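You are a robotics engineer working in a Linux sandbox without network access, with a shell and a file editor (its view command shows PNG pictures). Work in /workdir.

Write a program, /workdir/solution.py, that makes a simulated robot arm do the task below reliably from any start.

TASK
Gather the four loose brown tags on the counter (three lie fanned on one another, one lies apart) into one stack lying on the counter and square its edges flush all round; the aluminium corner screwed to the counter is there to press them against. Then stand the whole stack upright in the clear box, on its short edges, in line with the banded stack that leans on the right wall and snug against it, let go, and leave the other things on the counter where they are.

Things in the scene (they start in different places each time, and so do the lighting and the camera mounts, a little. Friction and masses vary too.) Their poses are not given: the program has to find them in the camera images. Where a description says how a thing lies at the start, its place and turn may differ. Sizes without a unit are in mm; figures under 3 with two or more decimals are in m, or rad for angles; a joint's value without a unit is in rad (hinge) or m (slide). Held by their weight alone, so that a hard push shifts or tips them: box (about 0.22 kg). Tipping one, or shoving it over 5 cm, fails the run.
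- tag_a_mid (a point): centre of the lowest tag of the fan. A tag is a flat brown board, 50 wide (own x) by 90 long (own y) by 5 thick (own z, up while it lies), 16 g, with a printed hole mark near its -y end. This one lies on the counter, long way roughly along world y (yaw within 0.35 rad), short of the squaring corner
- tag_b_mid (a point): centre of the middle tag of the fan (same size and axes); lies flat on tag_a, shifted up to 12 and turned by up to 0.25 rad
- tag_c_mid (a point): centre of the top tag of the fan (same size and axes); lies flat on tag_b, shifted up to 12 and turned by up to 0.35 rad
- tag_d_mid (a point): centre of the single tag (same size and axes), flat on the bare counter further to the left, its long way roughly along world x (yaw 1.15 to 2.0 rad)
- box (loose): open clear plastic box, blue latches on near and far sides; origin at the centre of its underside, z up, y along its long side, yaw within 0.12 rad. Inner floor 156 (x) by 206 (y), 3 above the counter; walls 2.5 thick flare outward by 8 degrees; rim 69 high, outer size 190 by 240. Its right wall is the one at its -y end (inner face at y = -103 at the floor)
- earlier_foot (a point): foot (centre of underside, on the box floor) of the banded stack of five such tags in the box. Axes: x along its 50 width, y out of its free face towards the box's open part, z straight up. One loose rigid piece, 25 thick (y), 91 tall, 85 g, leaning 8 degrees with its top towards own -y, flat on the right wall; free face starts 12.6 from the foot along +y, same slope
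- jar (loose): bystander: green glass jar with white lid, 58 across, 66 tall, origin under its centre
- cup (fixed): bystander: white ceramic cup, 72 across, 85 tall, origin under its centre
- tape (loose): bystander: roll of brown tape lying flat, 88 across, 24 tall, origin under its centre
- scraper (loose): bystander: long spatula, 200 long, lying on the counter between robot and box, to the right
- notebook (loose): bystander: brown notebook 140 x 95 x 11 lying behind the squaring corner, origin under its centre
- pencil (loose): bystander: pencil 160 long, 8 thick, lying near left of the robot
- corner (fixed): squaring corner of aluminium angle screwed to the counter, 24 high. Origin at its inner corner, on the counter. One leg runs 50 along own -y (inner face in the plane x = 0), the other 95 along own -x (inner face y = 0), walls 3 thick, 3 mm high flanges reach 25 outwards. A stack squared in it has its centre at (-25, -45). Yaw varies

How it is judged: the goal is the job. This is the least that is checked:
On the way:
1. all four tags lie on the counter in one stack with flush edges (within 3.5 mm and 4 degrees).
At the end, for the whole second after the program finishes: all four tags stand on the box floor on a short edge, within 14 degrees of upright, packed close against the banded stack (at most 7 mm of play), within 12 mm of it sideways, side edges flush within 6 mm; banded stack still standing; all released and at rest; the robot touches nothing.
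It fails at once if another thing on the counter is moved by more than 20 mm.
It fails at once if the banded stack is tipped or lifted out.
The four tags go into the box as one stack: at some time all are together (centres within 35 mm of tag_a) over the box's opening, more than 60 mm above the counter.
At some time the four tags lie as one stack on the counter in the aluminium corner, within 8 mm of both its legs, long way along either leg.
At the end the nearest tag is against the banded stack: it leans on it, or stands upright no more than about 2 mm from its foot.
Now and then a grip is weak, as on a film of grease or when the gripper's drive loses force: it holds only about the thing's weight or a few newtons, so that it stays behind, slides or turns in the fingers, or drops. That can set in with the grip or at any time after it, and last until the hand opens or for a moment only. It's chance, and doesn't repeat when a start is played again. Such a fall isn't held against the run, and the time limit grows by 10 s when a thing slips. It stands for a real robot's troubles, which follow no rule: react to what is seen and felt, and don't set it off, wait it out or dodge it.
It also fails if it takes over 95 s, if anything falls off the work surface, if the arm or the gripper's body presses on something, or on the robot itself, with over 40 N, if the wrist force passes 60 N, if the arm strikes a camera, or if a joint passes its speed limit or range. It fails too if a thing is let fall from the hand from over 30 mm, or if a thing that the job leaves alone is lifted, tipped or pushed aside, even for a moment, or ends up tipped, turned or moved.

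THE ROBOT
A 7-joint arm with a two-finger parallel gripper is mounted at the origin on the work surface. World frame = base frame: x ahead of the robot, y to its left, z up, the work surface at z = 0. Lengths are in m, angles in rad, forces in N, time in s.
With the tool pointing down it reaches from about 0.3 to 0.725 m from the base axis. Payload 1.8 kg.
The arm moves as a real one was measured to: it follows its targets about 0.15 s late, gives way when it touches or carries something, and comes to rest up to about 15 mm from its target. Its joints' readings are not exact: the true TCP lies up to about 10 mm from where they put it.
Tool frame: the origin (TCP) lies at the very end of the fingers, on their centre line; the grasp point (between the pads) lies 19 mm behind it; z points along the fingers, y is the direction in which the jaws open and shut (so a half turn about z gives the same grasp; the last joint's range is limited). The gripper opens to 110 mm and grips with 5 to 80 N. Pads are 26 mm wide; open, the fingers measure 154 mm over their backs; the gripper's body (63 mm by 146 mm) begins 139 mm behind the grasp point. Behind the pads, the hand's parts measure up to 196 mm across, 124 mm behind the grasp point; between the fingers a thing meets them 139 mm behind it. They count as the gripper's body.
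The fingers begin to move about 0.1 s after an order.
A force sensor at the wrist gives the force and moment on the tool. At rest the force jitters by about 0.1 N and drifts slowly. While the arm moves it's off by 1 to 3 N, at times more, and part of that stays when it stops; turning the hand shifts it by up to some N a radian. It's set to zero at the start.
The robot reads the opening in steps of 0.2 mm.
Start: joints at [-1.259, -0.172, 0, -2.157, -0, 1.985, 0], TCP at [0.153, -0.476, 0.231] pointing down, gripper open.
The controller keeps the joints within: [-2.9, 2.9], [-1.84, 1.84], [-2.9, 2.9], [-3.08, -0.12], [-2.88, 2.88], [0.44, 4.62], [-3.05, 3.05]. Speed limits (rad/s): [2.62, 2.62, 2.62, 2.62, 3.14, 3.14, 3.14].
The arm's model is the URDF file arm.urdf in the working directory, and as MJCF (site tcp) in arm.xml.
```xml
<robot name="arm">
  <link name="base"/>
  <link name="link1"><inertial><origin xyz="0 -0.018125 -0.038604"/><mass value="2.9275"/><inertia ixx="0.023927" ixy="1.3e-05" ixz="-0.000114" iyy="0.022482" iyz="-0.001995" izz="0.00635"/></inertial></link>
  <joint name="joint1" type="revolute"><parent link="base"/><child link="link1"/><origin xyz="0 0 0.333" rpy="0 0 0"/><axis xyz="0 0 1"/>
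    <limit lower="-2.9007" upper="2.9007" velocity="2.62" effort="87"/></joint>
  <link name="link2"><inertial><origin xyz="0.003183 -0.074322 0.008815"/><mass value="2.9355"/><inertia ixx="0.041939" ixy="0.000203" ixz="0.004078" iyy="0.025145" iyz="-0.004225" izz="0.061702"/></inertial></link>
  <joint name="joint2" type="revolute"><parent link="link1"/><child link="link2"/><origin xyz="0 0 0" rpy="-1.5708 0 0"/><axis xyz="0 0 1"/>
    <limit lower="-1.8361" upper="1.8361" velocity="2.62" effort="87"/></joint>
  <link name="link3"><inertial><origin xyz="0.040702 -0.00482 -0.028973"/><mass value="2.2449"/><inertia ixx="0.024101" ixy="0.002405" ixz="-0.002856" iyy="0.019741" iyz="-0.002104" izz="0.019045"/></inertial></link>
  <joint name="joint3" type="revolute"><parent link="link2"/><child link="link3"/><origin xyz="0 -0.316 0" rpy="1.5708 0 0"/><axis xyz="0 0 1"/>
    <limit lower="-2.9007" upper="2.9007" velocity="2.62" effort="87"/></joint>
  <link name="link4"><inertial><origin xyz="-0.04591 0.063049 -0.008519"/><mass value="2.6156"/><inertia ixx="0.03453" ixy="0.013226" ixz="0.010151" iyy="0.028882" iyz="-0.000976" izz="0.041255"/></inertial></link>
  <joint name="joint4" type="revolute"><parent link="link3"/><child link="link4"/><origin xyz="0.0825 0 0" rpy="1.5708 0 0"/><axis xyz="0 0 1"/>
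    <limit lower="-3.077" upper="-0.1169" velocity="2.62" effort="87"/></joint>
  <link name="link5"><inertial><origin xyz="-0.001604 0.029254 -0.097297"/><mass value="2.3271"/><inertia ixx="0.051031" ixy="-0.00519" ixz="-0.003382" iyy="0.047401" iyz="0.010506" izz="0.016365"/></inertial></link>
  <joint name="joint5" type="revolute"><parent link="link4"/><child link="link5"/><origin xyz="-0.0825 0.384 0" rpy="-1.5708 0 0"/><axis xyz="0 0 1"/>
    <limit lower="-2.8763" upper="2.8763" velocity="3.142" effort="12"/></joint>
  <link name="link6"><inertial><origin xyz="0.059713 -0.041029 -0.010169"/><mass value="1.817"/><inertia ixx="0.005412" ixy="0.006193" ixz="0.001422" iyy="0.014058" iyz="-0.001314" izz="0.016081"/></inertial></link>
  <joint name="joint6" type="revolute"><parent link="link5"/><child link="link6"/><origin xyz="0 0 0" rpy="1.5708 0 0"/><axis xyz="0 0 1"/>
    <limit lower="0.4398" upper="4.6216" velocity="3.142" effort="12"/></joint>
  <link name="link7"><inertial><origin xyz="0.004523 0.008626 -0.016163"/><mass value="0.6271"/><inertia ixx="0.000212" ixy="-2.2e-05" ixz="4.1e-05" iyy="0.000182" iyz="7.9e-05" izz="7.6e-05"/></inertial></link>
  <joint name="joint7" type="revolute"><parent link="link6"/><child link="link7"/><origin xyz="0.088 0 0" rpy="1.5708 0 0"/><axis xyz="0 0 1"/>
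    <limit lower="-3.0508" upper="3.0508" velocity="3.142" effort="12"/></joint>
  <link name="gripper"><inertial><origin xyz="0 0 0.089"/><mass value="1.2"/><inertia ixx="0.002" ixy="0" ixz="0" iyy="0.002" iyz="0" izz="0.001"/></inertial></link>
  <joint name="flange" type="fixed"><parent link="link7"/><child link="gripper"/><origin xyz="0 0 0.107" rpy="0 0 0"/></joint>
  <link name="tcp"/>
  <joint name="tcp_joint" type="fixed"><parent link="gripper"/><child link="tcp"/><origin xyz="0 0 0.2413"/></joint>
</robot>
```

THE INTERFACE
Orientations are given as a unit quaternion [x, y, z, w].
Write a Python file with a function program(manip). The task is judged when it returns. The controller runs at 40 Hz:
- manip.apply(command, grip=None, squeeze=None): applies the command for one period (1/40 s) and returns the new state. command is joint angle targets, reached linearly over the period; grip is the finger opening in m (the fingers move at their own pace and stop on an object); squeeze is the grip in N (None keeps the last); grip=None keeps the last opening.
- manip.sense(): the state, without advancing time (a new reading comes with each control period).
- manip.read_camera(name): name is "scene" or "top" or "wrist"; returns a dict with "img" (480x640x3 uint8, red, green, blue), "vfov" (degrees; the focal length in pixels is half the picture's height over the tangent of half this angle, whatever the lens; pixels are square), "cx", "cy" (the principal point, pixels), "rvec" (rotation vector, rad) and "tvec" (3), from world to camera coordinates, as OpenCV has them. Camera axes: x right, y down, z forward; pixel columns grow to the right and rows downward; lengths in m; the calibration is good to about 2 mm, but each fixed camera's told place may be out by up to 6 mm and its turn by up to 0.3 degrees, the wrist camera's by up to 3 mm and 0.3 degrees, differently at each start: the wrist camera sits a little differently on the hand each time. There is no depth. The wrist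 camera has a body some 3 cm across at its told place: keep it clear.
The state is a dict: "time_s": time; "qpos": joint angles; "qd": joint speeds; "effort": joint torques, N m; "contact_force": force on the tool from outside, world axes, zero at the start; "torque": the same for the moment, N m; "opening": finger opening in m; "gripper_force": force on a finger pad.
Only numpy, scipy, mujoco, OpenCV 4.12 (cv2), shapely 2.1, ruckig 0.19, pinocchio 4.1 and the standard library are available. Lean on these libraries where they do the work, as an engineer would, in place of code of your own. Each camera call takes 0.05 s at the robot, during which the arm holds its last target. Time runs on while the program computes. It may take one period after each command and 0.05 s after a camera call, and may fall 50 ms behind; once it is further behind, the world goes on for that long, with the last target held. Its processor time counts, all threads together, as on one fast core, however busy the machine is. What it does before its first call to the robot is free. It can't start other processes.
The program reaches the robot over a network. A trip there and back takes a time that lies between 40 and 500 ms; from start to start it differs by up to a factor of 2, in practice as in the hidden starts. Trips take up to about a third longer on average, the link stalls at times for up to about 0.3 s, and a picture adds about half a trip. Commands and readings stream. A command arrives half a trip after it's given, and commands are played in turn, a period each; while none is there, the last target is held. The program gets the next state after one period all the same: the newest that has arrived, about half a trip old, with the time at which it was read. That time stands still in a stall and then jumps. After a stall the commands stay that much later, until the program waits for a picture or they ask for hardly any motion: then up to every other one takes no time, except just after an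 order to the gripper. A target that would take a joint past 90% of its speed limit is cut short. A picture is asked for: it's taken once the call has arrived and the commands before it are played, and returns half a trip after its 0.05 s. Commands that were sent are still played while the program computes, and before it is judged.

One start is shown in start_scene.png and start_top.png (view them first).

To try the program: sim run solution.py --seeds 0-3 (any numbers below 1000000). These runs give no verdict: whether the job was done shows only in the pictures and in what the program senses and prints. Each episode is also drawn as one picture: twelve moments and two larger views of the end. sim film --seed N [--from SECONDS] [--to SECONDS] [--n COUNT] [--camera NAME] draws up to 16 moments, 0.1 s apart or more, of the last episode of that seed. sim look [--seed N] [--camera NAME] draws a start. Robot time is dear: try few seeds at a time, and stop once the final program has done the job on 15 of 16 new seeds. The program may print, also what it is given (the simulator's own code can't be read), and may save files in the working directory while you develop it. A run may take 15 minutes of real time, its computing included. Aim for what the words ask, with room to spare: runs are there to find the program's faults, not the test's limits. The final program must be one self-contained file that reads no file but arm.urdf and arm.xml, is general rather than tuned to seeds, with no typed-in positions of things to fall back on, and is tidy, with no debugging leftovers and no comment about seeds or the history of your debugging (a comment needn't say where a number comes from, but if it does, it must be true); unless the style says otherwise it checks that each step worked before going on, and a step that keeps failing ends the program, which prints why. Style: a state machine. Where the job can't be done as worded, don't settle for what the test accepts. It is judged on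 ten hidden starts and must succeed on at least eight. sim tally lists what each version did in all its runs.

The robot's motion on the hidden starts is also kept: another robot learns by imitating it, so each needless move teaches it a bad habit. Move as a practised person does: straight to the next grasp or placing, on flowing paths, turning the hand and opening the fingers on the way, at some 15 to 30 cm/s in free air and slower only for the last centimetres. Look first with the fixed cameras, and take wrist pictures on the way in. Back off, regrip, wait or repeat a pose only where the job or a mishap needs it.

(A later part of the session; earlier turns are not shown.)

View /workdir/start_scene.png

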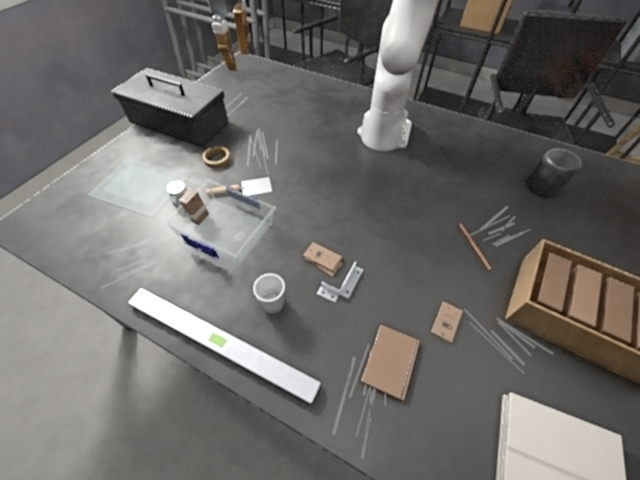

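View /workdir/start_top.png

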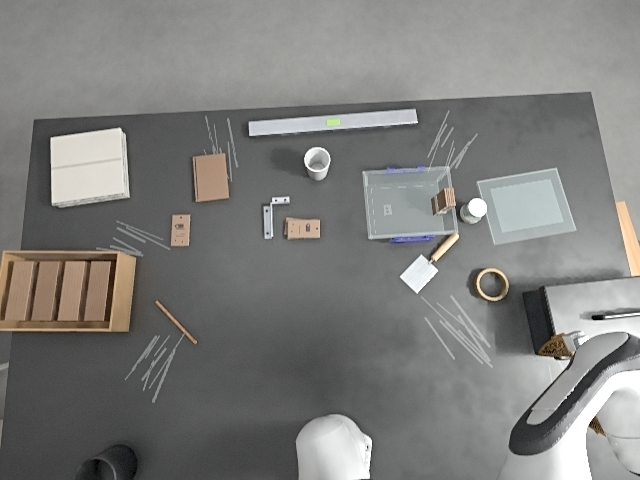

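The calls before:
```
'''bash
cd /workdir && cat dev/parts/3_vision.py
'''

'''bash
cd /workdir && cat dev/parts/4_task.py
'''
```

```text


# ---------------------------------------------------------------- vision

def sample(image, uv):
    uv = uv.astype(np.float32)
    return cv2.remap(image, uv[..., 0], uv[..., 1], cv2.INTER_LINEAR, borderMode=cv2.BORDER_REPLICATE)


class View:
    """One picture with its camera model."""

    def __init__(self, shot):
        self.rgb = shot["img"].astype(np.float32)
        self.axes = cv2.Rodrigues(np.array(shot["rvec"], float))[0]
        self.eye = -self.axes.T @ np.array(shot["tvec"], float)
        self.focal = self.rgb.shape[0] / 2 / np.tan(np.radians(shot["vfov"]) / 2)
        self.middle = np.array([shot["cx"], shot["cy"]])
        red, green, blue = cv2.split(self.rgb)
        self.light = 0.3 * red + 0.59 * green + 0.11 * blue
        cast = np.median((red - blue)[::8, ::8] / (self.light[::8, ::8] + 5))
        self.warmth = cv2.GaussianBlur(red - blue - cast * self.light, (0, 0), 0.8)
        self.soft = cv2.GaussianBlur(self.light, (0, 0), 1.6)
        self.tint = self.warmth / (self.soft + 10)
        self.hidden = np.zeros(self.light.shape, np.uint8)

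    def glossy(self):
        """Warmth, made up for where glare bleaches the ends of standing tags."""
        return self.warmth + GLARE * np.maximum(self.soft - 175, 0)

    def project(self, points):
        p = (points - self.eye) @ self.axes.T
        return p[..., :2] / p[..., 2:] * self.focal + self.middle

    def on_plane(self, uv, z):
        uv = np.asarray(uv, float)
        ray = np.concatenate([(uv - self.middle) / self.focal, np.ones_like(uv[..., :1])], -1) @ self.axes
        return self.eye + ray * (z - self.eye[2]) / ray[..., 2:]

    def sees(self, uv):
        size = np.array(self.light.shape[::-1])
        pixel = np.clip(uv, 0, size - 1).astype(int)
        return np.all((uv > 3) & (uv < size - 4), -1) & (self.hidden[pixel[..., 1], pixel[..., 0]] == 0)

    def hide(self, points, margin=3):
        """Marks what lies behind a convex body as unseen."""
        in_front = points[(points - self.eye) @ self.axes[2] > 0.04]
        if len(in_front):
            hull = cv2.convexHull(self.project(in_front).round().astype(np.int32))
            cv2.fillConvexPoly(self.hidden, hull, 1)
            cv2.polylines(self.hidden, [hull], True, 1, 2 * margin)

    def plan(self, image, centre, half, pitch, z):
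        """`image` resampled on a level square grid (rows along x, columns along y), and that grid."""
        steps = np.arange(-half, half + pitch / 2, pitch)
        grid = np.stack(np.meshgrid(centre[0] + steps, centre[1] + steps, [z], indexing="ij"), -1)[:, :, 0]
        return sample(image, self.project(grid)), grid

    def blobs(self, mask, z, min_area):
        """Outlines of the mask's patches, laid on the plane at height z."""
        contours = cv2.findContours(mask.astype(np.uint8), cv2.RETR_EXTERNAL, cv2.CHAIN_APPROX_NONE)[0]
        found = (Blob(self.on_plane(c[:, 0], z)) for c in contours if len(c) > 20)
        return [blob for blob in found if blob.area > min_area]

    def warm(self, share=0.0):
        """Everything of about tag colour, without faint reflections: at least `share` as strong as most of it."""
        strength = cv2.morphologyEx(self.warmth, cv2.MORPH_CLOSE, np.ones((5, 5)))
        mask = (strength > 20) & (self.tint > BROWN) & (self.hidden == 0)
        if mask.any():
            mask &= strength > share * np.median(strength[mask])
        return mask.astype(np.uint8)

    def brown(self, share=0.0):
        """Patches of tag colour, with their print filled in and without thin things such as the pencil."""
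        mask = self.warm(share)
        for contour in cv2.findContours(mask, cv2.RETR_CCOMP, cv2.CHAIN_APPROX_SIMPLE)[0]:
            if cv2.contourArea(contour) < 200:
                cv2.drawContours(mask, [contour], 0, 1, -1)
        return cv2.morphologyEx(mask, cv2.MORPH_OPEN, cv2.getStructuringElement(cv2.MORPH_ELLIPSE, (7, 7)))


class Blob:
    """An outline on a level plane and the rectangle round it, whose long way is along its own y."""

    def __init__(self, outline):
        self.outline = outline
        flat = (outline[:, :2] * 1000).astype(np.float32)
        self.area = cv2.contourArea(flat) * 1e-6
        m = cv2.moments(cv2.convexHull(flat))
        self.yaw = half_turns(np.arctan2(2 * m["mu11"], m["mu20"] - m["mu02"]) / 2 + np.pi / 2, -np.pi / 2)
        own = outline @ turn(self.yaw)
        self.centre = (turn(self.yaw) @ (own.min(0) + own.max(0)) / 2)[:2]
        self.width, self.length = np.ptp(own, axis=0)[:2]

    def pose(self):
        return np.array([*self.centre, 0, self.yaw, 0])


class Edges:
    """Sample points on a model's edges, each with the edge's direction and the direction out of the thing."""

    FACES = [(0, 1, 3, 2), (4, 6, 7, 5), (0, 4, 5, 1), (2, 3, 7, 6), (0, 2, 6, 4), (1, 5, 7, 3)]

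    def __init__(self, segments, pitch=0.003):
        rows = []
        for a, b, inside in np.array(segments, float):
            count = max(int(np.linalg.norm(b - a) / pitch), 2)
            along = (b - a) / np.linalg.norm(b - a)
            rows += [(a + (b - a) * (i + 1) / (count + 1), along, inside) for i in range(count)]
        self.points, self.along, self.inside = np.array(rows).transpose(1, 0, 2)

    @classmethod
    def silhouette(cls, corners, eye, pitch=0.003):
        """The outline of a block seen from `eye`, both in the block's frame."""
        centre, rim = corners.mean(0), set()
        for face in cls.FACES:
            a, b, c = corners[list(face[:3])]
            if np.cross(b - a, c - b) @ (eye - a) > 0:
                rim ^= {frozenset(pair) for pair in zip(face, face[1:] + face[:1])}
        return cls([(*corners[sorted(pair)], centre) for pair in rim], pitch)

    def normals(self, view, pose):
        """Pixels of the sample points and the unit normals that point out of the thing."""
        uv = view.project(to_world(pose, self.points))
        along = view.project(to_world(pose, self.points + 1e-3 * self.along)) - uv
        normal = along[:, ::-1] * [1, -1] / np.linalg.norm(along, axis=1, keepdims=True)
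        outward = np.sum(normal * (uv - view.project(to_world(pose, self.inside))), axis=1)
        return uv, normal * np.sign(outward)[:, None]


def find_steps(image, uv, normal, reach, either_way):
    """Offsets along the normals of the steepest outward fall in the image, and whether it is a clear one."""
    offsets = np.arange(-reach - 1, reach + 1.01, 0.5)
    line = uv[:, None] + offsets[:, None] * normal[:, None]
    side = normal[:, None, ::-1] * [1, -1]
    profile = sum(sample(image, line + k * side) for k in (-1, 0, 1)) / 3
    fall = profile[:, :-2] - profile[:, 2:]
    fall = np.abs(fall) if either_way else fall
    rows, best = np.arange(len(uv)), 1 + fall[:, 1:-1].argmax(1)
    before, peak, after = (fall[rows, best + k] for k in (-1, 0, 1))
    shift = np.clip((after - before) / (2 * np.maximum(2 * peak - before - after, 1e-6)), -1, 1)
    clear = (peak >= np.maximum(before, after)) & (peak > max(0.15 * np.percentile(peak, 80), 0))
    return offsets[best + 1] + 0.5 * shift, clear


def search(view, cues, guess, radius):
    """Slides a pose level, by up to `radius`, to where its edges match the picture best."""
    steps = np.linspace(-radius, radius, 2 * int(radius / 0.0012) + 1)
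    shifts = np.stack(np.meshgrid(steps, steps, [0]), -1).reshape(-1, 3)
    score = np.zeros(len(shifts))
    for edges, image in cues:
        normal = edges.normals(view, guess)[1]
        uv = view.project(to_world(guess, edges.points) + shifts[:, None])
        fall = (sample(image, uv - 2 * normal) - sample(image, uv + 2 * normal)) * view.sees(uv)
        score += np.tanh(fall / (3 * fall.std() + 1e-6)).sum(1)
    return guess + np.r_[shifts[score.argmax()], 0, 0]


def fit_edges(view, cues, guess, doubt, reaches, either_way=False, start=None):
    """Refines a pose, uncertain by `doubt`, by matching model edges to falls in images.

    `cues` are pairs of edges and the image to seek them in; `reaches` are each pass's range in pixels.
    Returns the pose and the share of the edge points in view that found an edge.
    """
    pose, doubt, support = np.array(guess if start is None else start, float), np.array(doubt, float), 0.0
    points = np.vstack([edges.points for edges, _ in cues])
    for reach in reaches:
        found = []
        for edges, image in cues:
            uv, normal = edges.normals(view, pose)
            found.append((uv, normal, *find_steps(image, uv, normal, reach, either_way)))
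        uv, normal, offset, clear = map(np.concatenate, zip(*found))
        seen = view.sees(uv)
        usable = seen & clear
        if usable.sum() < 8:
            return pose, 0.0
        moved = [view.project(to_world(pose + 1e-4 * axis, points)) - uv for axis in np.eye(5)]
        jac = np.sum(np.array(moved) * normal, axis=2).T / 1e-4 * doubt
        drift, change = (pose - guess) / doubt, np.zeros(5)
        for scale in np.geomspace(reach, max(reach / 5, 0.8), 6):
            weight = usable / (1 + ((offset - jac @ change) / scale) ** 2) ** 2
            change = np.linalg.solve(jac.T * weight @ jac + np.eye(5), jac.T @ (weight * offset) - drift)
        pose += change * doubt
        support = np.sum(usable & (np.abs(offset - jac @ change) < 1.0)) / seen.sum()
    return pose, support


def fit_brown(view, corners, guess, doubt, radius=0.0, creases=(), colour=None):
    """Fits a brown block: first to its colour, which is blurred, then to the sharper brightness edges.

    `creases` are further edges that are brighter on their inside; `colour` stands in for the warmth.
    """
    def cues(pose, image):
        return [(Edges.silhouette(corners, to_local(pose, view.eye)), image), *((c, view.soft) for c in creases)]

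    colour = view.warmth if colour is None else colour
    guess = search(view, cues(guess, colour), guess, radius) if radius else guess
    pose = fit_edges(view, cues(guess, colour), guess, doubt, (7, 4, 3))[0]
    return fit_edges(view, cues(pose, view.light), guess, doubt, (2, 1.5), either_way=True, start=pose)


def best_fit(fits):
    return max(fits, key=lambda fit: fit[1])


def match(plan, grid, template):
    """The best match of a square template in a plan: its score and the place of its centre."""
    scores = cv2.matchTemplate(plan, template.astype(np.float32), cv2.TM_CCOEFF_NORMED)
    _, score, _, (col, row) = cv2.minMaxLoc(scores)
    return score, grid[row + len(template) // 2, col + len(template) // 2]


def corner_edges(walls=True):
    """The bright outlines of the corner: its flanges and the tops of its walls."""
    long, short, wall, high, flange = LONG_LEG, SHORT_LEG, CORNER_T, CORNER_H, FLANGE
    mid_long, mid_short = (-long / 2, flange / 2, wall), (flange / 2, -short / 2, wall)
    segments = [((-long, flange, wall), (0, flange, wall), mid_long),
                ((-long, 0.012, wall), (-long, flange, wall), mid_long),
                ((0, 0.012, wall), (0, flange, wall), mid_long),
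                ((flange, -short, wall), (flange, 0, wall), mid_short),
                ((0.012, -short, wall), (flange, -short, wall), mid_short),
                ((0.012, 0, wall), (flange, 0, wall), mid_short)]
    if walls:
        top_long, top_short = (-long / 2, wall / 2, high), (wall / 2, -short / 2, high)
        segments += [((-long, 0, high), (0, 0, high), top_long),
                     ((0, -short, high), (0, 0, high), top_short),
                     *[((-long, 0, high), (-long, wall, high), top_long)] * 3,
                     *[((0, -short, high), (wall, -short, high), top_short)] * 3]
    return Edges(segments)


def find_corner(view, near):
    """Finds the corner near a point by matching its bright flanges."""
    pitch = 0.002
    plan, grid = view.plan(view.light * (view.tint < BROWN), near, 0.22, pitch, 0.003)
    plan = np.maximum(plan, np.median(plan))
    steps = np.arange(-36, 37) * pitch
    cells = np.stack(np.meshgrid(steps, steps, [0], indexing="ij"), -1)[:, :, 0]
    anchor, best = np.array([-0.035, -0.012, 0]), (-1.0, None)
    for yaw in np.arange(-0.48, 0.5, 0.06):
        x, y, _ = (cells @ turn(yaw) + anchor).transpose(2, 0, 1)
        long_leg = (x > -LONG_LEG) & (x < 0) & (y > 0) & (y < FLANGE)
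        short_leg = (y > -SHORT_LEG) & (y < 0) & (x > 0) & (x < FLANGE)
        score, place = match(plan, grid, long_leg | short_leg)
        if score > best[0]:
            origin = place - turn(yaw) @ anchor
            best = (score, np.array([origin[0], origin[1], 0, yaw, 0]))
    if best[0] < 0.5:
        return None
    return fit_edges(view, [(corner_edges(False), view.light)], best[1], [0.004, 0.004, FIXED, 0.05, FIXED], (2, 2))[0]


def find_box(view):
    """Finds the box from its two blue latches and its pale rim."""
    mask = cv2.morphologyEx((view.tint < -0.08).astype(np.uint8), cv2.MORPH_CLOSE, np.ones((5, 15)))
    latches = [b for b in view.blobs(mask, BOX_H - 0.01, 3e-4) if on_counter(b.centre) and 0.07 < b.length < 0.15]
    pairs = [(a, b) for a in latches for b in latches
             if 0.17 < b.centre[0] - a.centre[0] < 0.22 and abs(b.centre[1] - a.centre[1]) < 0.05]
    if not pairs:
        return None
    near, far = max(pairs, key=lambda pair: pair[0].area + pair[1].area)
    across = far.centre - near.centre
    guess = np.array([*(near.centre + far.centre) / 2, 0, np.arctan2(across[1], across[0]), 0])
    rim = block((-BOX_W / 2, BOX_W / 2), (-BOX_L / 2, BOX_L / 2), [BOX_H])[[0, 1, 3, 2]]
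    edges = Edges([(a, b, (0, 0, BOX_H)) for a, b in zip(rim, np.roll(rim, 1, 0))], 0.006)
    return fit_edges(view, [(edges, view.light)], guess, [0.01, 0.01, FIXED, 0.1, FIXED], (7, 4, 2))[0]


def find_banded(view, box):
    """The banded stack's foot: it stands flat on the box's right wall, so only its sideways place is open."""
    foot_y, best = -BOX_FLOOR_L / 2 + BANDED_T / 2, (0.0, None)
    face = block(np.linspace(-0.024, 0.024, 9), [BANDED_T / 2], np.linspace(0.035, LEANING_H, 5))
    face[:, 1] -= face[:, 2] * np.tan(LEAN)
    for x in np.arange(-0.055, 0.055, 0.001):
        foot = np.array([*to_world(box, [x, foot_y, BOX_FLOOR_Z]), box[3], 0])
        score = np.minimum(sample(view.tint, view.project(to_world(foot, face))[None]), 0.3).mean()
        if score > best[0]:
            best = (score, foot)
    if best[0] < BROWN / 2:
        return None
    return fit_brown(view, leaning_block(5), best[1], [0.004, 0.001, FIXED, 0.003, FIXED])[0]


def find_cup(view, near):
    """The centre of the cup's white rim, if it is near the given point."""
    pitch = 0.002
    plan, grid = view.plan(view.light, near, 0.24, pitch, CUP_H)
    radius = np.hypot(*np.mgrid[-22:23, -22:23]) * pitch
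    ring = (np.abs(radius - CUP_R + 0.003) < 0.003) * 1.0 - (np.abs(radius - CUP_R - 0.004) < 0.003)
    score, place = match(plan, grid, ring)
    return place if score > 0.4 else None


def on_counter(point):
    return point[0] > 0.15 and 0.28 < np.hypot(*point[:2]) < 0.8


def finger_edges(opening):
    """The pads' tip edges and their long edges away from the camera, in the frame of the hand's pose."""
    segments = []
    for side in (-1, 1):
        x, inside = side * opening / 2, (side * (opening / 2 + 0.004), 0, 0.03)
        segments += [((x, -PAD / 2, 0), (x, PAD / 2, 0), inside), ((x, PAD / 2, 0.002), (x, PAD / 2, 0.055), inside)]
    return Edges(segments, 0.0015)


def mount_error(view, hand, opening):
    """How far the wrist camera sits from its told place, in the hand's frame, judged by the fingers it sees."""
    edges, doubt = finger_edges(opening), [0.003, 0.003, 0.003, FIXED, FIXED]
    seen = fit_edges(view, [(edges, np.minimum(view.tint, 0.4))], hand, doubt, (14, 6))[0]
    seen, support = fit_edges(view, [(edges, view.warmth)], seen, doubt, (3, 2))
    return -to_local(hand, seen[:3]) if support > 0.5 else None


def fit_leaning(view, count, guess, doubt, radius):
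    """A leaning stack seen from the box's open side: its outline and the near edge of its top."""
    corners = leaning_block(count)
    crease = Edges([(corners[3], corners[7], corners[1])], 0.002)
    return fit_brown(view, corners, guess, doubt, radius, [crease], view.glossy())


def fit_upright(view, guess, doubt, radius=0.0):
    """A stack with its rear end up: its outline and both long edges of that end."""
    corners = tag_block(4)
    creases = Edges([(corners[1], corners[5], corners[0]), (corners[0], corners[4], corners[1])], 0.002)
    return fit_brown(view, corners, guess, doubt, radius, [creases], view.glossy())


def tag_ends(view, stack):
    """How brown each tag's place in a stack's rear end is, as a share of the usual."""
    points = block(np.linspace(-0.018, 0.018, 9), [-TAG_L / 2], (np.arange(4) + 0.5) * TAG_T).reshape(9, 4, 3)
    warmth = np.median(sample(view.glossy(), view.project(to_world(stack, points))), axis=0)
    return warmth / max(np.median(warmth), 1)


def overhang(view, corners, pose):
    """How far brown next to a block sticks out of the block's outline, in metres."""
    body = np.zeros(view.light.shape, np.uint8)
    hull = cv2.convexHull((view.project(to_world(pose, corners)) * 16).astype(np.int32))
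    cv2.fillConvexPoly(body, hull, 1, shift=4)
    brown = (view.tint > BROWN) & (view.hidden == 0)
    for image in (view.warmth, view.light):
        brown &= image > 0.58 * np.median(image[(body > 0) & (view.hidden == 0)])
    brown = cv2.morphologyEx(brown.astype(np.uint8), cv2.MORPH_OPEN, np.ones((5, 5)))
    labels = cv2.connectedComponents(brown | body)[1]
    joined = labels == labels[body > 0][0]
    pixels = cv2.distanceTransform(1 - body, cv2.DIST_L2, 3)[joined].max()
    return pixels * np.linalg.norm(view.eye - pose[:3]) / view.focal


def find_top_tag(view, blob, z):
    """The tag in a heap that shows the most of its outline."""
    plan, grid = view.plan(view.light, blob.centre, 0.13, 0.001, z)
    inside = view.plan(view.brown().astype(np.float32), blob.centre, 0.13, 0.001, z)[0]
    patch = np.zeros(plan.shape, np.uint8)
    cv2.fillPoly(patch, [((blob.outline[:, 1::-1] - grid[0, 0, 1::-1]) * 1000).astype(np.int32)], 1)
    inside = np.maximum(inside, 0.9) * patch
    plan, size = np.log(cv2.GaussianBlur(plan, (0, 0), 0.7) + 20), plan.shape
    middle, w, n = (size[0] - 1) / 2, round(TAG_W * 500), round(TAG_L * 500)
    best = (-np.inf, None)
    for yaw in np.arange(0, np.pi, 0.05):
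        warp = cv2.getRotationMatrix2D((middle, middle), -np.degrees(yaw), 1)
        image, cover = (cv2.warpAffine(a, warp, size) for a in (plan, inside))
        across, along = (np.minimum(np.abs(cv2.Sobel(image, -1, *order)) / 0.3, 1) for order in ((0, 1), (1, 0)))
        sides = cv2.blur(cv2.dilate(across, np.ones((3, 1))), (2 * n + 1, 1))
        ends = cv2.blur(cv2.dilate(along, np.ones((1, 5))), (1, 2 * w + 1))
        score = (np.roll(sides, w, 0) + np.roll(sides, -w, 0) + 0.6 * (np.roll(ends, n, 1) + np.roll(ends, -n, 1))
                 + 6 * cv2.blur(cover, (2 * n - 3, 2 * w - 3)))
        _, top, _, (col, row) = cv2.minMaxLoc(score)
        if top > best[0]:
            best = (top, at(np.array([*blob.centre, z, yaw, 0]), (row - middle) / 1000, (col - middle) / 1000, 0))
    return best[1]


def fit_swung(view, guess, pivot):
    """Fits the held stack where it may have swung a little about the pads and slid between them."""
    fits, arm = [], to_local(guess, pivot)
    for swing in np.linspace(-0.3, 0.3, 5):
        pose = at(at(guess, *arm, tilt=swing), *-arm)
        fits.append(fit_upright(view, pose, [0.0005, 0.004, 0.004, 0.01, 0.08], 0.008))
    return best_fit(fits)
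```

```text


# ---------------------------------------------------------------- the job

# Ways to take a tag, the best first: how far ahead of its middle, the hand's turn and the width held.
# Holding it a little ahead brings the corner into the wrist camera's view on letting go.
Grip = namedtuple("Grip", "ahead yaw span")
GRIPS = [Grip(0.01, 0, TAG_W), Grip(0, np.pi / 2, TAG_L), Grip(-0.025, 0, TAG_W), Grip(0.028, 0, TAG_W)]
MARGIN = 0.016            # the jaws' opening beyond what they are to take
LEAST_YAW = -0.45         # of the hand, within the last joint's range
LOW, HIGH = 0.05, 0.125   # fingertip heights that clear the corner, and the box and the cup

# Squaring, in the corner's frame.
SKIM = 0.0006             # fingertips above the counter while they slide the pile
FRONT_GRIP = 0.026        # the pads' middle from the pile's front end
REAR_GRIP = 0.014         # and from its rear end
PRESS_X = -0.033          # where the pile meets the long leg
PRESS_Y = -0.069          # the pads slide this far, still behind the short leg's end
PRESS_SPEED = 0.05
FLUSH = TAG_W - 0.0015    # the opening that grips flush tags firmly, and limits the squeeze on fanned ones
SITES = block(np.arange(-0.06, -0.23, -0.02), np.arange(-0.08, -0.15, -0.02), [0])  # for starting a new pile

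# Taking the stack, in its own frame: the hand's tilt, and its (y, z) for looking and for gripping.
TAKE_TILT = np.radians(30)
TAKE_LOOK = (-0.031, 0.027)
TAKE_GRIP = (-0.021, PAD / 2 * np.sin(TAKE_TILT))
TILT_DROP = 0.004         # how much lower the joint readings put the counter at that tilt
STAND_TILT = LEAN - np.pi / 2
SIDE_DRIFT = 0.0025       # how far the stack ends up to the side of where it is aimed
TOUCH_WEIGHT = 0.6        # trust in the floor's height by touch, against that by sight

TRIES = 4
TAG_SLIPPED = "the tag slipped out of the fingers"
TAG_MISSED = "the fingers did not get down beside the tag"


class Job:
    """The state machine: each state does one step, checks it and returns the next state."""

    def __init__(self, manip):
        self.manip, self.arm = manip, Arm(manip)
        self.mishaps = Counter()
        self.mount = np.zeros(3)
        self.shift = np.zeros(5)        # from the top camera's world to that of the joint readings
        self.obstacles = []             # footprints and heights, as the top camera saw them
        self.clutter = []               # the ones of tag colour, as point sets
        self.corner = self.box = self.banded = None
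        self.tag = self.grip = None     # the tag to be fetched, and how
        self.pile = None                # where the tags are gathered
        self.outline = None             # the blob they made there when last inspected
        self.pressed = False            # whether the pile has just been pressed into the corner
        self.held = None                # the stack's pose in the hand
        self.sight = None               # from the wrist camera to the banded stack's top
        self.scattered = False          # whether a mishap has left tags in unknown places

    def retry(self, why, state, tries=TRIES):
        self.mishaps[why] += 1
        if self.mishaps[why] > tries:
            raise Stop(f"{why}, {self.mishaps[why]} times")
        print(f"{why}; going on with '{state.__name__}'")
        return state

    # ---- looking

    def look(self, camera="wrist"):
        """A picture in the world of the joint readings, with the fingers masked."""
        view = View(self.manip.read_camera(camera))
        self.arm.state = self.manip.sense()
        hand = self.arm.measured()
        view.eye += turn(*hand[3:]) @ self.mount if camera == "wrist" else self.shift[:3]
        for side in (-1, 1):
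            fingers = to_world(hand, finger_points(self.arm.state["opening"], side))
            view.hide(fingers, 3 if camera == "wrist" else 8)
        return view

    def tags_in(self, view):
        """The brown blobs in a picture that belong to the four tags."""
        for points in self.clutter:
            view.hide(points + self.shift[:3], 5)
        blobs = view.blobs(view.brown(0.52), self.corner[2] + 0.008, 0.0015)
        return [b for b in blobs if on_counter(b.centre) and b.width > 0.03 and b.area < 0.025]

    def tags_near(self, view, pose):
        near = [b for b in self.tags_in(view) if np.linalg.norm(b.centre - pose[:2]) < 0.08]
        return min(near, key=lambda b: np.linalg.norm(b.centre - pose[:2]), default=None)

    # ---- planning

    def clearance(self, hand, opening):
        """The fingers' least distance from the obstacles that reach up to them."""
        points = to_world(hand, np.vstack([finger_points(opening, side) for side in (-1, 1)])) - self.shift[:3]
        z = points[:, 2]
        return min(shape.distance(shapely.MultiPoint(points[z < max(height, z.min()) + 0.005, :2]))
                   for shape, height in self.obstacles)

    def grip_pose(self, grip):
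        pose = at(self.tag, 0, grip.ahead, 0, grip.yaw)
        pose[3] = half_turns(pose[3], LEAST_YAW)
        return pose

    def put_pose(self, grip):
        return at(self.pile, 0, grip.ahead, 3 * TAG_T, grip.yaw)

    def free_grips(self, room):
        """The grips with room for the fingers beside the tag to be fetched, and over the pile."""
        return [g for g in GRIPS if self.clearance(self.grip_pose(g), g.span + MARGIN) > room
                and self.clearance(self.put_pose(g), g.span + MARGIN) > 0.002]

    def can_gather(self, blob):
        """Whether the blob is a pile that can be slid into the corner from where it lies."""
        x, y, _ = to_local(self.corner, blob.outline).T
        return (blob.width < 0.098 and 0.08 < blob.length < 0.14 and abs(blob.yaw - self.corner[3]) < 0.65
                and x.min() > -0.27 and y.min() > -0.21 and y.max() < 0.02
                and x.max() < 0.02 and x[y > -SHORT_LEG].max(initial=-1) < 0.008)

    def free_site(self, blobs):
        """The place nearest the corner that leaves room for the fingers."""
        def room(site):
            place = footprint(to_world(site, tag_block()))
            return min(0.02, self.clearance(at(site, 0, -TAG_L / 2, 0), 0.08) + 0.012,
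                       *(place.distance(footprint(b.outline)) for b in blobs))

        site = max((at(self.corner, *point) for point in SITES), key=room)
        if room(site) < 0.013:
            raise Stop("there is no free place for a new pile")
        return site

    def room_to_take(self, stack):
        return all(self.clearance(at(stack, 0, *place, tilt=TAKE_TILT), TAG_W + MARGIN) > 0.005
                   for place in (TAKE_LOOK, TAKE_GRIP))

    def stack_lost(self):
        return self.arm.state["opening"] < TAG_W - 0.008

    def held_pose(self):
        return at(self.arm.measured(), *self.held)

    def holding(self, stack):
        """The hand pose that puts the held stack at the given pose."""
        angles = stack[3:] - self.held[3:]
        return np.array([*(stack[:3] - turn(*angles) @ self.held[:3]), *angles])

    def standing(self, gap, lift):
        """The hand pose that holds the stack upright, `gap` from the banded one and `lift` above the floor."""
        foot = at(self.banded, 0, BANDED_T / 2 + gap - lift * np.tan(LEAN), lift, tilt=STAND_TILT)
        return self.holding(at(foot, 0, -TAG_L / 2, 0))

    def fingertip_gap(self):
        """The least gap to the banded stack that the fingertips leave, if they stick out behind the stack."""
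        tips = to_local(self.held, block([0], (-PAD / 2, PAD / 2), [0]))
        return max(-tips[:, 2].min() - 0.003, -0.0003)

    # ---- skills

    def lower(self, legs, goal, doubt=0.003, abort=never):
        """Goes through the legs and down to `goal`, slowly within `doubt` of its height, until it meets something.

        Returns the pose at which it did, or None if it met nothing, met it too early or was aborted.
        """
        arm = self.arm
        idle = arm.force(8)[2]

        def met():
            nonlocal idle
            rise = arm.force(2)[2] - idle
            if np.linalg.norm((arm.pose - goal)[:2]) < 0.005 and arm.pose[2] < goal[2] + doubt:
                return rise > 2.8 and arm.velocity()[2] > -0.008
            if rise < 4:
                idle = arm.force(16)[2]
            return rise > 10

        down = [Leg(goal + (doubt + 0.004) * UP, 0.14, 0.45), Leg(goal - (doubt + 0.008) * UP, 0.018, 0.4, 0.25)]
        stopped = arm.follow(legs + down, met, abort) or arm.hold(0.4, met)
        z = arm.measured()[2]
        print("   hit", z - goal[2])  #dbg
        if abort():
            return None
        if stopped and z < goal[2] + doubt + 0.003:
            return at_height(goal, z)
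        arm.unload(at_height(arm.pose, z))
        return None

    def clamp(self, spot, force, opening):
        """Stops pressing down and closes the jaws."""
        arm = self.arm
        travel = arm.state["opening"] - opening
        arm.opening, arm.squeeze = opening, force
        arm.unload(spot)
        arm.hold(0.05 + travel / JAW_SPEED)

    def let_go(self, spot, opening):
        self.arm.opening = opening
        self.arm.unload(spot)
        self.arm.hold(0.1)

    def get_beside(self, goal, opening):
        """Brings the fingertips to skim the counter at `goal`; returns their pose, or None if they don't get down."""
        arm = self.arm
        arm.opening = opening
        level = Leg(at_height(goal, arm.pose[2]), 0.12)
        if arm.pose[2] > goal[2] + 0.005:
            spot = self.lower([level], goal, 0.002)
            if spot is None:
                return None
            self.corner[2] = self.pile[2] = spot[2]
        elif np.linalg.norm((goal - arm.pose)[:2]) > 0.005:
            arm.follow([level])
        return at_height(arm.pose, self.pile[2] + SKIM)

    def slide(self, goal):
        """Slides the gripped pile over the counter and lets go."""
        self.arm.follow([Leg(goal, 0.1)])
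        self.let_go(goal, TAG_W + MARGIN)

    def rise(self, height):
        """The leg that takes the hand straight up to at least the given height."""
        return Leg(at_height(self.arm.pose, max(self.arm.pose[2], height)), 0.18)

    # ---- states: gathering

    def survey(self):
        """Finds everything with the top camera, and the wrist camera's mount from the fingers it sees."""
        top, wrist = View(self.manip.read_camera("top")), View(self.manip.read_camera("wrist"))
        mount = mount_error(wrist, self.arm.measured(), self.arm.state["opening"])
        self.box = find_box(top)
        self.banded = None if self.box is None else find_banded(top, self.box)
        if mount is None or self.banded is None:
            return self.retry("the fingers, the box or the banded stack can't be made out", self.survey)
        blobs = top.blobs(top.brown(), TAG_T, 0.0008)
        tags = [b for b in blobs if 0.0035 < b.area < 0.009 and 0.04 < b.width < 0.1 and b.length < 0.135
                and on_counter(b.centre) and b.centre[1] > self.box[1]]
        tags.sort(key=lambda b: b.centre[1])
        self.corner = find_corner(top, tags[0].centre) if len(tags) == 2 else None
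        if self.corner is None:
            return self.retry("the fan, the single tag or the corner can't be made out", self.survey)
        self.mount = mount
        self.pile = Blob(top.on_plane(top.project(tags[0].outline), 0.012)).pose()
        self.tag = fit_brown(top, tag_block(), tags[1].pose(), [0.004, 0.004, FIXED, 0.1, FIXED])[0]
        self.tag[3] = half_turns(self.tag[3], LEAST_YAW)
        self.map_obstacles(top, tags)
        return self.approach

    def map_obstacles(self, top, tags):
        """Notes what the fingers must keep clear of, and what is not to be taken for a tag."""
        rim = footprint(to_world(self.box, block((-BOX_W / 2, BOX_W / 2), (-BOX_L / 2, BOX_L / 2), [0])))
        self.clutter = [to_world(self.banded, leaning_block(5))]
        self.obstacles = [(rim.difference(rim.buffer(-0.007)), BOX_H), (footprint(self.clutter[0]), LEANING_H)]
        for xs, ys in (((-LONG_LEG, 0), (0, FLANGE)), ((0, FLANGE), (-SHORT_LEG + 0.004, 0))):
            self.obstacles.append((footprint(to_world(self.corner, block(xs, ys, [0]))), CORNER_H))
        cup = find_cup(top, to_world(self.corner, [0.08, -0.12, 0]))
        if cup is not None:
            self.obstacles.append((shapely.Point(cup[:2]).buffer(CUP_R), CUP_H))
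        for points in (self.clutter[0], *(tag.outline for tag in tags)):
            top.hide(points)
        for blob in top.blobs(cv2.morphologyEx(top.warm(), cv2.MORPH_CLOSE, np.ones((3, 3))), TAG_T, 0.0003):
            if blob.centre[0] > 0.2 and np.linalg.norm(blob.centre) < 0.95:
                height = 0.13 if blob.area > 0.025 else 0.02
                self.obstacles.append((footprint(blob.outline), height))
                self.clutter.append(np.vstack([blob.outline, blob.outline + [0, 0, height]]))

    def approach(self):
        """Goes over the single tag and takes a closer look."""
        arm = self.arm
        grips = self.free_grips(0.012) or self.free_grips(0.002)
        if not grips:
            return self.retry("the single tag lies too close to something", self.seek)
        self.grip = grips[0]
        hover = self.grip_pose(self.grip) + LOW * UP
        arm.opening = self.grip.span + MARGIN
        arm.follow([Leg(hover + 0.085 * UP), Leg(hover, 0.12, 1.15)])
        tag, support = fit_brown(self.look(), tag_block(), self.tag, [0.004, 0.004, 0.005, 0.1, FIXED], 0.022)
        print("   tag", tag - self.tag, support, self.grip)  #dbg
        if support < 0.6:
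            return self.retry("the single tag is not where it was seen", self.seek)
        self.shift, self.tag = tag - self.tag, tag
        self.pile, self.corner, self.box, self.banded = (
            pose + self.shift for pose in (self.pile, self.corner, self.box, self.banded))
        return self.pick

    def pick(self):
        """Takes a tag, with the fingertips on whatever it lies on."""
        goal = self.grip_pose(self.grip)
        if self.scattered:
            spot = self.lower([Leg(at_height(goal, self.arm.pose[2]))], goal + 0.007 * UP, 0.011)
        else:
            spot = self.lower([], goal)
        if spot is None:
            return self.retry(TAG_MISSED, self.seek)
        if not self.scattered:
            self.pile[2] = self.corner[2] = spot[2]
        self.clamp(spot + 0.0003 * UP, 15, self.grip.span - 0.02)
        return self.put

    def put(self):
        """Lays the tag on the pile."""
        arm, grip = self.arm, self.grip
        height, doubt = (HIGH, 0.012) if self.scattered else (LOW + 0.007, 0.003)

        def lost():
            return arm.state["opening"] < grip.span - 0.009

        goal = self.put_pose(grip)
        spot = self.lower([self.rise(height), Leg(at_height(goal, height), overlap=0.55)], goal, doubt, lost)
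        if lost():
            return self.retry(TAG_SLIPPED, self.seek)
        if spot is None:
            return self.retry("the tag did not come to rest on the pile", self.set_down)
< truncated lines 308-360 >
... - FRONT_GRIP, 0), at(self.pile, 0, y.min() + REAR_GRIP, 0)
        wide = min(self.outline.width + 0.013, 0.11)
        room = self.clearance(front, wide) > 0.002
        print("   room", self.clearance(front, wide))  #dbg
        spot = self.get_beside(front if room else rear, wide)
        if spot is None:
            return self.retry("the fingers did not get down beside the pile", self.overlook)
        self.clamp(spot, 20, FLUSH)
        if not room:
            self.slide(at(self.corner, -0.07, -0.105, SKIM))
            self.pile = at(self.corner, -0.07, -0.075, 0)
            return self.retry("the pile lay too close to something to be patted", self.inspect)
        self.let_go(spot, wide)
        arm.follow([Leg(at_height(rear, spot[2]), 0.15, ramp=0.25)])
        self.clamp(arm.pose, 20, FLUSH)
        return self.press

    def press(self):
        """Slides the pile to the long leg, lets the pads stroke along it there, and slides it to the short leg."""
        arm, corner = self.arm, self.corner

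        def place(pose):
            return to_local(corner, pose[:3])

        touch = max(REAR_GRIP - self.outline.length, place(arm.pose)[1])
        near = max(touch - 0.008, place(arm.pose)[1])
        lanes = np.arange(PRESS_X, -0.07, -0.003)
        x = next((x for x in lanes if self.clearance(at(corner, x, near, 0), TAG_W) > 0.004), lanes[-1])
        arm.follow([Leg(at(corner, x, near, SKIM), 0.1), Leg(at(corner, x, touch + 0.04, SKIM), PRESS_SPEED, 0.3, 0.3)],
                   lambda: place(arm.pose)[1] > touch + 0.002 and abs(place(arm.pose)[0] - x) < 1e-3)
        print("   carried", arm.state["opening"], arm.state["gripper_force"], arm.force(), x, place(arm.pose))  #dbg
        arm.squeeze = 5
        arm.shove(turn(corner[3])[:, 1], to_world(corner, [x, PRESS_Y, 0]), PRESS_SPEED, 18)
        print("   pressed", to_local(corner, arm.measured()[:3]), arm.state["opening"], arm.force())  #dbg
        y = min(PRESS_Y, place(arm.measured())[1] + 0.005)
        arm.unload(at(corner, x, y + 0.002, SKIM), 0.1)
        x, y = -TAG_W / 2, min(y, place(arm.measured())[1] + 0.001)
        arm.squeeze = 20
        arm.follow([Leg(at(corner, x + 0.006, y + 0.002, SKIM + 0.001), 0.06, ramp=0.2)])
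        arm.hold(0.4, lambda: place(arm.measured())[0] > x - 0.003)
        print("   slid", to_local(corner, arm.measured()[:3]), arm.state["opening"], arm.force())  #dbg
        self.let_go(at(corner, x, y, SKIM), TAG_W + MARGIN)
        self.pile, self.pressed = at(corner, x, -TAG_L / 2, 0), True
        return self.inspect

    def sidestep(self):
        """Draws the stack along the long leg, to where the tilted hand has room beside the cup."""
        places = (at(self.pile, -x, -0.001, 0) for x in np.arange(0.008, 0.08, 0.003))
        place = next(filter(self.room_to_take, places), None)
        if place is None:
            raise Stop("there is no room to take the stack")
        print("   sidestep", to_local(self.pile, place[:3]))  #dbg
        spot = self.get_beside(at(self.pile, 0, PRESS_Y + TAG_L / 2, 0), TAG_W + MARGIN)
        if spot is None:
            return self.retry("the fingers did not get down beside the pile", self.overlook)
        self.clamp(spot, 20, FLUSH)
        self.slide(spot + place - self.pile)
        self.pile = place
        return self.take

    # ---- states: into the box

    def take(self):
        """Takes the stack by its rear end with the hand tilted."""
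        arm = self.arm
        arm.opening = TAG_W + MARGIN
        arm.follow([Leg(at(self.pile, 0, *TAKE_LOOK, tilt=TAKE_TILT), 0.15)])
        guess = self.pile - TILT_DROP * UP
        stack, support = fit_brown(self.look(), tag_block(4), guess, [0.004, 0.004, 0.001, 0.03, FIXED], 0.014)
        print("   take", to_local(self.pile, stack[:3]), stack[3] - self.pile[3], support)  #dbg
        if support < 0.5:
            return self.retry("the stack is not as it was left", self.overlook)
        spot = self.lower([], at(stack, 0, *TAKE_GRIP, tilt=TAKE_TILT), 0.004)
        if spot is None:
            return self.retry("the fingers did not get down beside the stack", self.overlook)
        self.clamp(spot + 0.001 * UP, 30, TAG_W - 0.012)
        self.held = np.array([0, *to_local(arm.pose, stack[:3])[1:], 0, -TAKE_TILT])
        return self.carry

    def carry(self):
        """Lifts the stack out of the corner and turns it upright on the way into the box."""
        lift = self.arm.pose + np.r_[turn(self.corner[3]) @ [-0.008, -0.008, 0.14], 0, 0]
        over, hover = self.standing(0.095, 0.095), self.standing(0.082, 0.035)
        if self.arm.follow([Leg(lift, 0.2), Leg(over, overlap=0.75), Leg(hover, 0.15, 0.55)], abort=self.stack_lost):
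            return self.dropped()
        return self.aim

    def dropped(self):
        return self.retry("the stack slipped out of the fingers", self.seek)

    def aim(self):
        """Measures how the stack sits in the fingers and where the banded stack stands."""
        arm = self.arm
        view = self.look()
        if self.stack_lost():
            return self.dropped()
        hand, guess = arm.measured(), self.held_pose()
        stack, support = fit_upright(view, guess, [0.0005, 0.0015, 0.0015, 0.01, 0.02])
        print("   held", to_local(guess, stack[:3]), stack[3:] - guess[3:], support, tag_ends(view, stack), arm.state["opening"], arm.state["gripper_force"])  #dbg
        if support < 0.75:
            stack, support = best_fit([(stack, support), fit_swung(view, guess, to_world(hand, [0, 0, 0.008]))])
            print("   swung", to_local(guess, stack[:3]), stack[3:] - guess[3:], support)  #dbg
        if support < 0.68 or tag_ends(view, stack).min() < 0.65:
            return self.retry("the stack has turned or come apart in the fingers", self.set_down)
        self.held = np.array([*to_local(hand, stack[:3]), 0, stack[4] - hand[4]])
        view.hide(to_world(stack, tag_block(4)), 2)
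        banded, support = fit_leaning(view, 5, self.banded, [0.004, 0.004, 0.004, 0.03, FIXED], 0.02)
        print("   banded", banded - self.banded, support)  #dbg
        if support < 0.5:
            arm.follow([Leg(self.standing(0.085, 0.015), 0.15)])
            return self.retry("the banded stack can't be made out", self.aim, 2)
        self.banded, self.sight = at(banded, -SIDE_DRIFT, 0, 0), to_world(banded, [0, 0, LEANING_H]) - view.eye
        return self.stand

    def stand(self):
        """Sets the stack on the floor just short of the banded one, whose distance the floor's height then settles."""
        gap = self.fingertip_gap() + 0.004
        goal = self.standing(gap, 0)
        spot = self.lower([Leg(self.standing(gap, 0.014), 0.15)], goal, 0.004, self.stack_lost)
        if spot is None:
            down = self.stack_lost() or self.arm.pose[2] < goal[2] + 0.02
            return self.retry("the box's floor was not felt where expected", self.release if down else self.set_down)
        self.banded[:3] += TOUCH_WEIGHT * self.sight * (spot[2] - goal[2]) / self.sight[2]
        self.arm.unload(spot, 0.1)
        return self.snug

    def snug(self):
        """Closes the last gap to the banded stack."""
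        self.arm.follow([Leg(self.standing(self.fingertip_gap(), 0.0008), 0.03, ramp=0.15)])
        return self.release

    def release(self):
        """Opens the jaws gently, and lifts the hand clear to where its camera sees both stacks."""
        arm = self.arm
        arm.opening, arm.squeeze = TAG_W + 0.02, 5
        if not arm.hold(1.5, lambda: arm.state["opening"] > TAG_W + 0.006):
            return self.retry("the jaws have not opened", self.release)
        arm.follow([Leg(at(self.banded, 0, 0.045, 0.12, tilt=STAND_TILT + TAKE_TILT), 0.15)])
        return self.verify

    def verify(self):
        """Checks that four tags lean on the banded stack, in line with it."""
        view, fits = self.look(), []
        for gap in np.arange(0, 0.03, 0.005):
            guess = at(self.banded, 0, (BANDED_T + 4 * TAG_T) / 2 + gap, 0, tilt=gap / TAG_L)
            fits.append(fit_leaning(view, 4, guess, [0.003, 0.003, 0.001, 0.03, 0.03], 0.004 + gap / 3))
            if fits[-1][1] > 0.85:
                break
        stack, support = best_fit(fits)
        if support < 0.6:
            return self.retry("the tags do not stand in the box", self.seek)
        view.hide(to_world(stack, leaning_block(4)), 2)
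        guess = at_height(self.banded, stack[2])
        banded = fit_leaning(view, 5, guess, [0.002, 0.002, FIXED, 0.01, FIXED], 0.003)[0]
        foot, top = to_local(banded, to_world(stack, leaning_block(4)[:2])) - leaning_block(5)[2:4]
        print("   end", foot, top, support, banded - self.banded)  #dbg
        if top[1] < -0.0035:
            raise Stop("a tag is missing from the stack in the box")
        if max(foot[1], top[1]) < 0.0045 and abs(foot[0]) < 0.006:
            print(f"Done: the stack's foot is {foot[1] * 1000:.1f} mm from the banded one "
                  f"and {abs(foot[0]) * 1000:.1f} mm out of line.")
            return None
        self.banded = banded
        self.pile = at(at(stack, 0, -2 * TAG_T, 0, tilt=STAND_TILT), 0, -TAG_L / 2, 0)
        return self.retry("the stack is not snug against the banded one", self.regrip)

    # ---- states: after a mishap

    def regrip(self):
        """Takes the standing stack again and lifts it just off the floor."""
        arm = self.arm
        spot = at(self.pile, 0, TAKE_GRIP[0], TAKE_GRIP[1] + 0.0005, tilt=TAKE_TILT)
        arm.follow([Leg(at(spot, 0, 0, 0.03), 0.12), Leg(spot, 0.06, 0.3)])
        self.clamp(spot, 30, TAG_W - 0.012)
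        self.held = np.array([*to_local(spot, self.pile[:3]), 0, -TAKE_TILT])
        arm.follow([Leg(spot + 0.003 * UP, 0.03)])
        return self.snug

    def set_down(self):
        """Lays what is in the fingers on a free place, drawing back on the way down so that hanging tags lie flat."""
        arm = self.arm
        arm.follow([self.rise(0.17)])
        self.pile = self.free_site([b for camera in ("top", "scene") for b in self.tags_in(self.look(camera))])
        tilt = TAKE_TILT if abs(arm.pose[4]) > 0.1 else 0
        back = TAKE_GRIP[0] if tilt else 0
        over, low, goal = (at(self.pile, 0, back + y, z, tilt=tilt) for y, z in ((0.055, 0.09), (0, 0.035), (0, 0.018)))
        arm.squeeze = 15
        legs = [Leg(at_height(over, arm.pose[2])), Leg(over, 0.15, 0.5), Leg(low, 0.07, 0.3)]
        spot = self.lower(legs, goal, 0.013, self.stack_lost)
        self.let_go(arm.pose if spot is None else spot + 0.001 * UP, min(arm.state["opening"] + 0.025, 0.11))
        return self.seek

    def seek(self):
        """Lifts the hand out of the way and looks for the tags with all cameras."""
        arm = self.arm
        self.mishaps["looks"] += 1
        if self.mishaps["looks"] > 3 * TRIES:
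            raise Stop("the tags can't be brought together")
        up = self.rise(0.16)
        arm.follow([up, Leg(up.pose * [1, 1, 1, 1, 0], overlap=0.4)])
        arm.opening, arm.squeeze, self.scattered = 0.11, 30, True
        arm.hold(1, lambda: arm.state["opening"] > 0.1)
        blobs = []
        for camera in ("wrist", "top", "scene"):
            for blob in self.tags_in(self.look(camera)):
                print("   seen", camera, to_local(self.corner, [*blob.centre, 0])[:2], round(blob.yaw, 2), round(blob.width, 3), round(blob.length, 3), self.can_gather(blob))  #dbg
                same = [b for b in blobs if footprint(b.outline).contains(shapely.Point(blob.centre))
                        or np.linalg.norm(b.centre - blob.centre) < 0.035]
                if all(b.area < min(blob.area, 0.9 * TAG_W * TAG_L) for b in same):
                    blobs = [b for b in blobs if b not in same] + [blob]
        piles = [b for b in blobs if self.can_gather(b)
                 and (len(blobs) == 1 or to_local(self.corner, b.pose()[:3])[1] < -TAG_L / 2 - 0.012)]
        pile = min(piles, key=lambda b: np.linalg.norm(b.centre - self.pile[:2]), default=None)
        strays = [b for b in blobs if b is not pile]
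        if pile is None and not strays:
            raise Stop("the tags are nowhere to be seen")
        if pile is None:
            self.pile = self.free_site(strays)
        elif np.linalg.norm(pile.centre - self.pile[:2]) > 0.025:
            self.pile = at_height(pile.pose(), self.corner[2])
        if not strays:
            return self.overlook
        self.tag = min(strays, key=lambda b: np.linalg.norm(b.centre - arm.pose[:2])).pose()
        return self.scan

    def scan(self):
        """Goes over stray tags, and chooses the one on top and a way to take it."""
        arm = self.arm
        arm.follow([Leg(np.array([*self.tag[:2], HIGH, arm.pose[3], 0]))])
        view = self.look()
        heap = self.tags_near(view, self.tag)
        if heap is None:
            return self.retry("a stray tag is not where it was seen", self.seek)
        self.tag = at_height(find_top_tag(view, heap, self.corner[2] + 0.01), self.corner[2])
        self.tag[3] = half_turns(self.tag[3], LEAST_YAW)
        shape = shapely.Polygon(heap.outline[:, :2]).buffer(0)

        def covered(grip):
            tips = [footprint(to_world(self.grip_pose(grip), block((x - 0.003, x + 0.003), (-PAD / 2, PAD / 2), [0])))
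                    for x in (-(grip.span + MARGIN) / 2, (grip.span + MARGIN) / 2)]
            return sum(shape.intersects(tip) for tip in tips)

        grips = sorted(self.free_grips(0.001), key=covered)
        print("   top tag", self.tag, [(g, covered(g)) for g in grips])  #dbg
        if not grips:
            return self.retry("a stray tag lies too close to something to be taken", self.drag)
        failures = self.mishaps[TAG_SLIPPED] + self.mishaps[TAG_MISSED]
        self.grip = grips[max(failures - 1, 0) % len(grips)]
        arm.opening = self.grip.span + MARGIN
        return self.pick

    def drag(self):
        """Draws a tag into the open with the closed fingers pressed on it."""
        arm = self.arm
        spots = [self.grip_pose(Grip(y, yaw, 0)) for y in (0, -0.02, 0.02) for yaw in (0, np.pi / 2)]
        goal = max(spots, key=lambda spot: min(self.clearance(spot, 0.01), 0.008))
        moves = [0.035 * np.array([np.cos(a), np.sin(a), 0, 0, 0]) for a in np.arange(0, 2 * np.pi, np.pi / 6)]
        move = max(moves, key=lambda m: self.clearance(goal + m, 0.01) + self.clearance(goal + m / 2, 0.01))
        arm.opening = 0.01
        spot = self.lower([Leg(at_height(goal, arm.pose[2]))], goal + 0.018 * UP, 0.016)
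        if spot is not None:
            arm.unload(spot - 0.001 * UP)
            arm.follow([Leg(arm.pose + move, 0.05)])
        return self.seek


def program(manip):
    state = Job(manip).survey
    try:
        while state:
            print(state.__name__)  #dbg
            state = state()
    except Stop as why:
        print("Stopped:", why)
```

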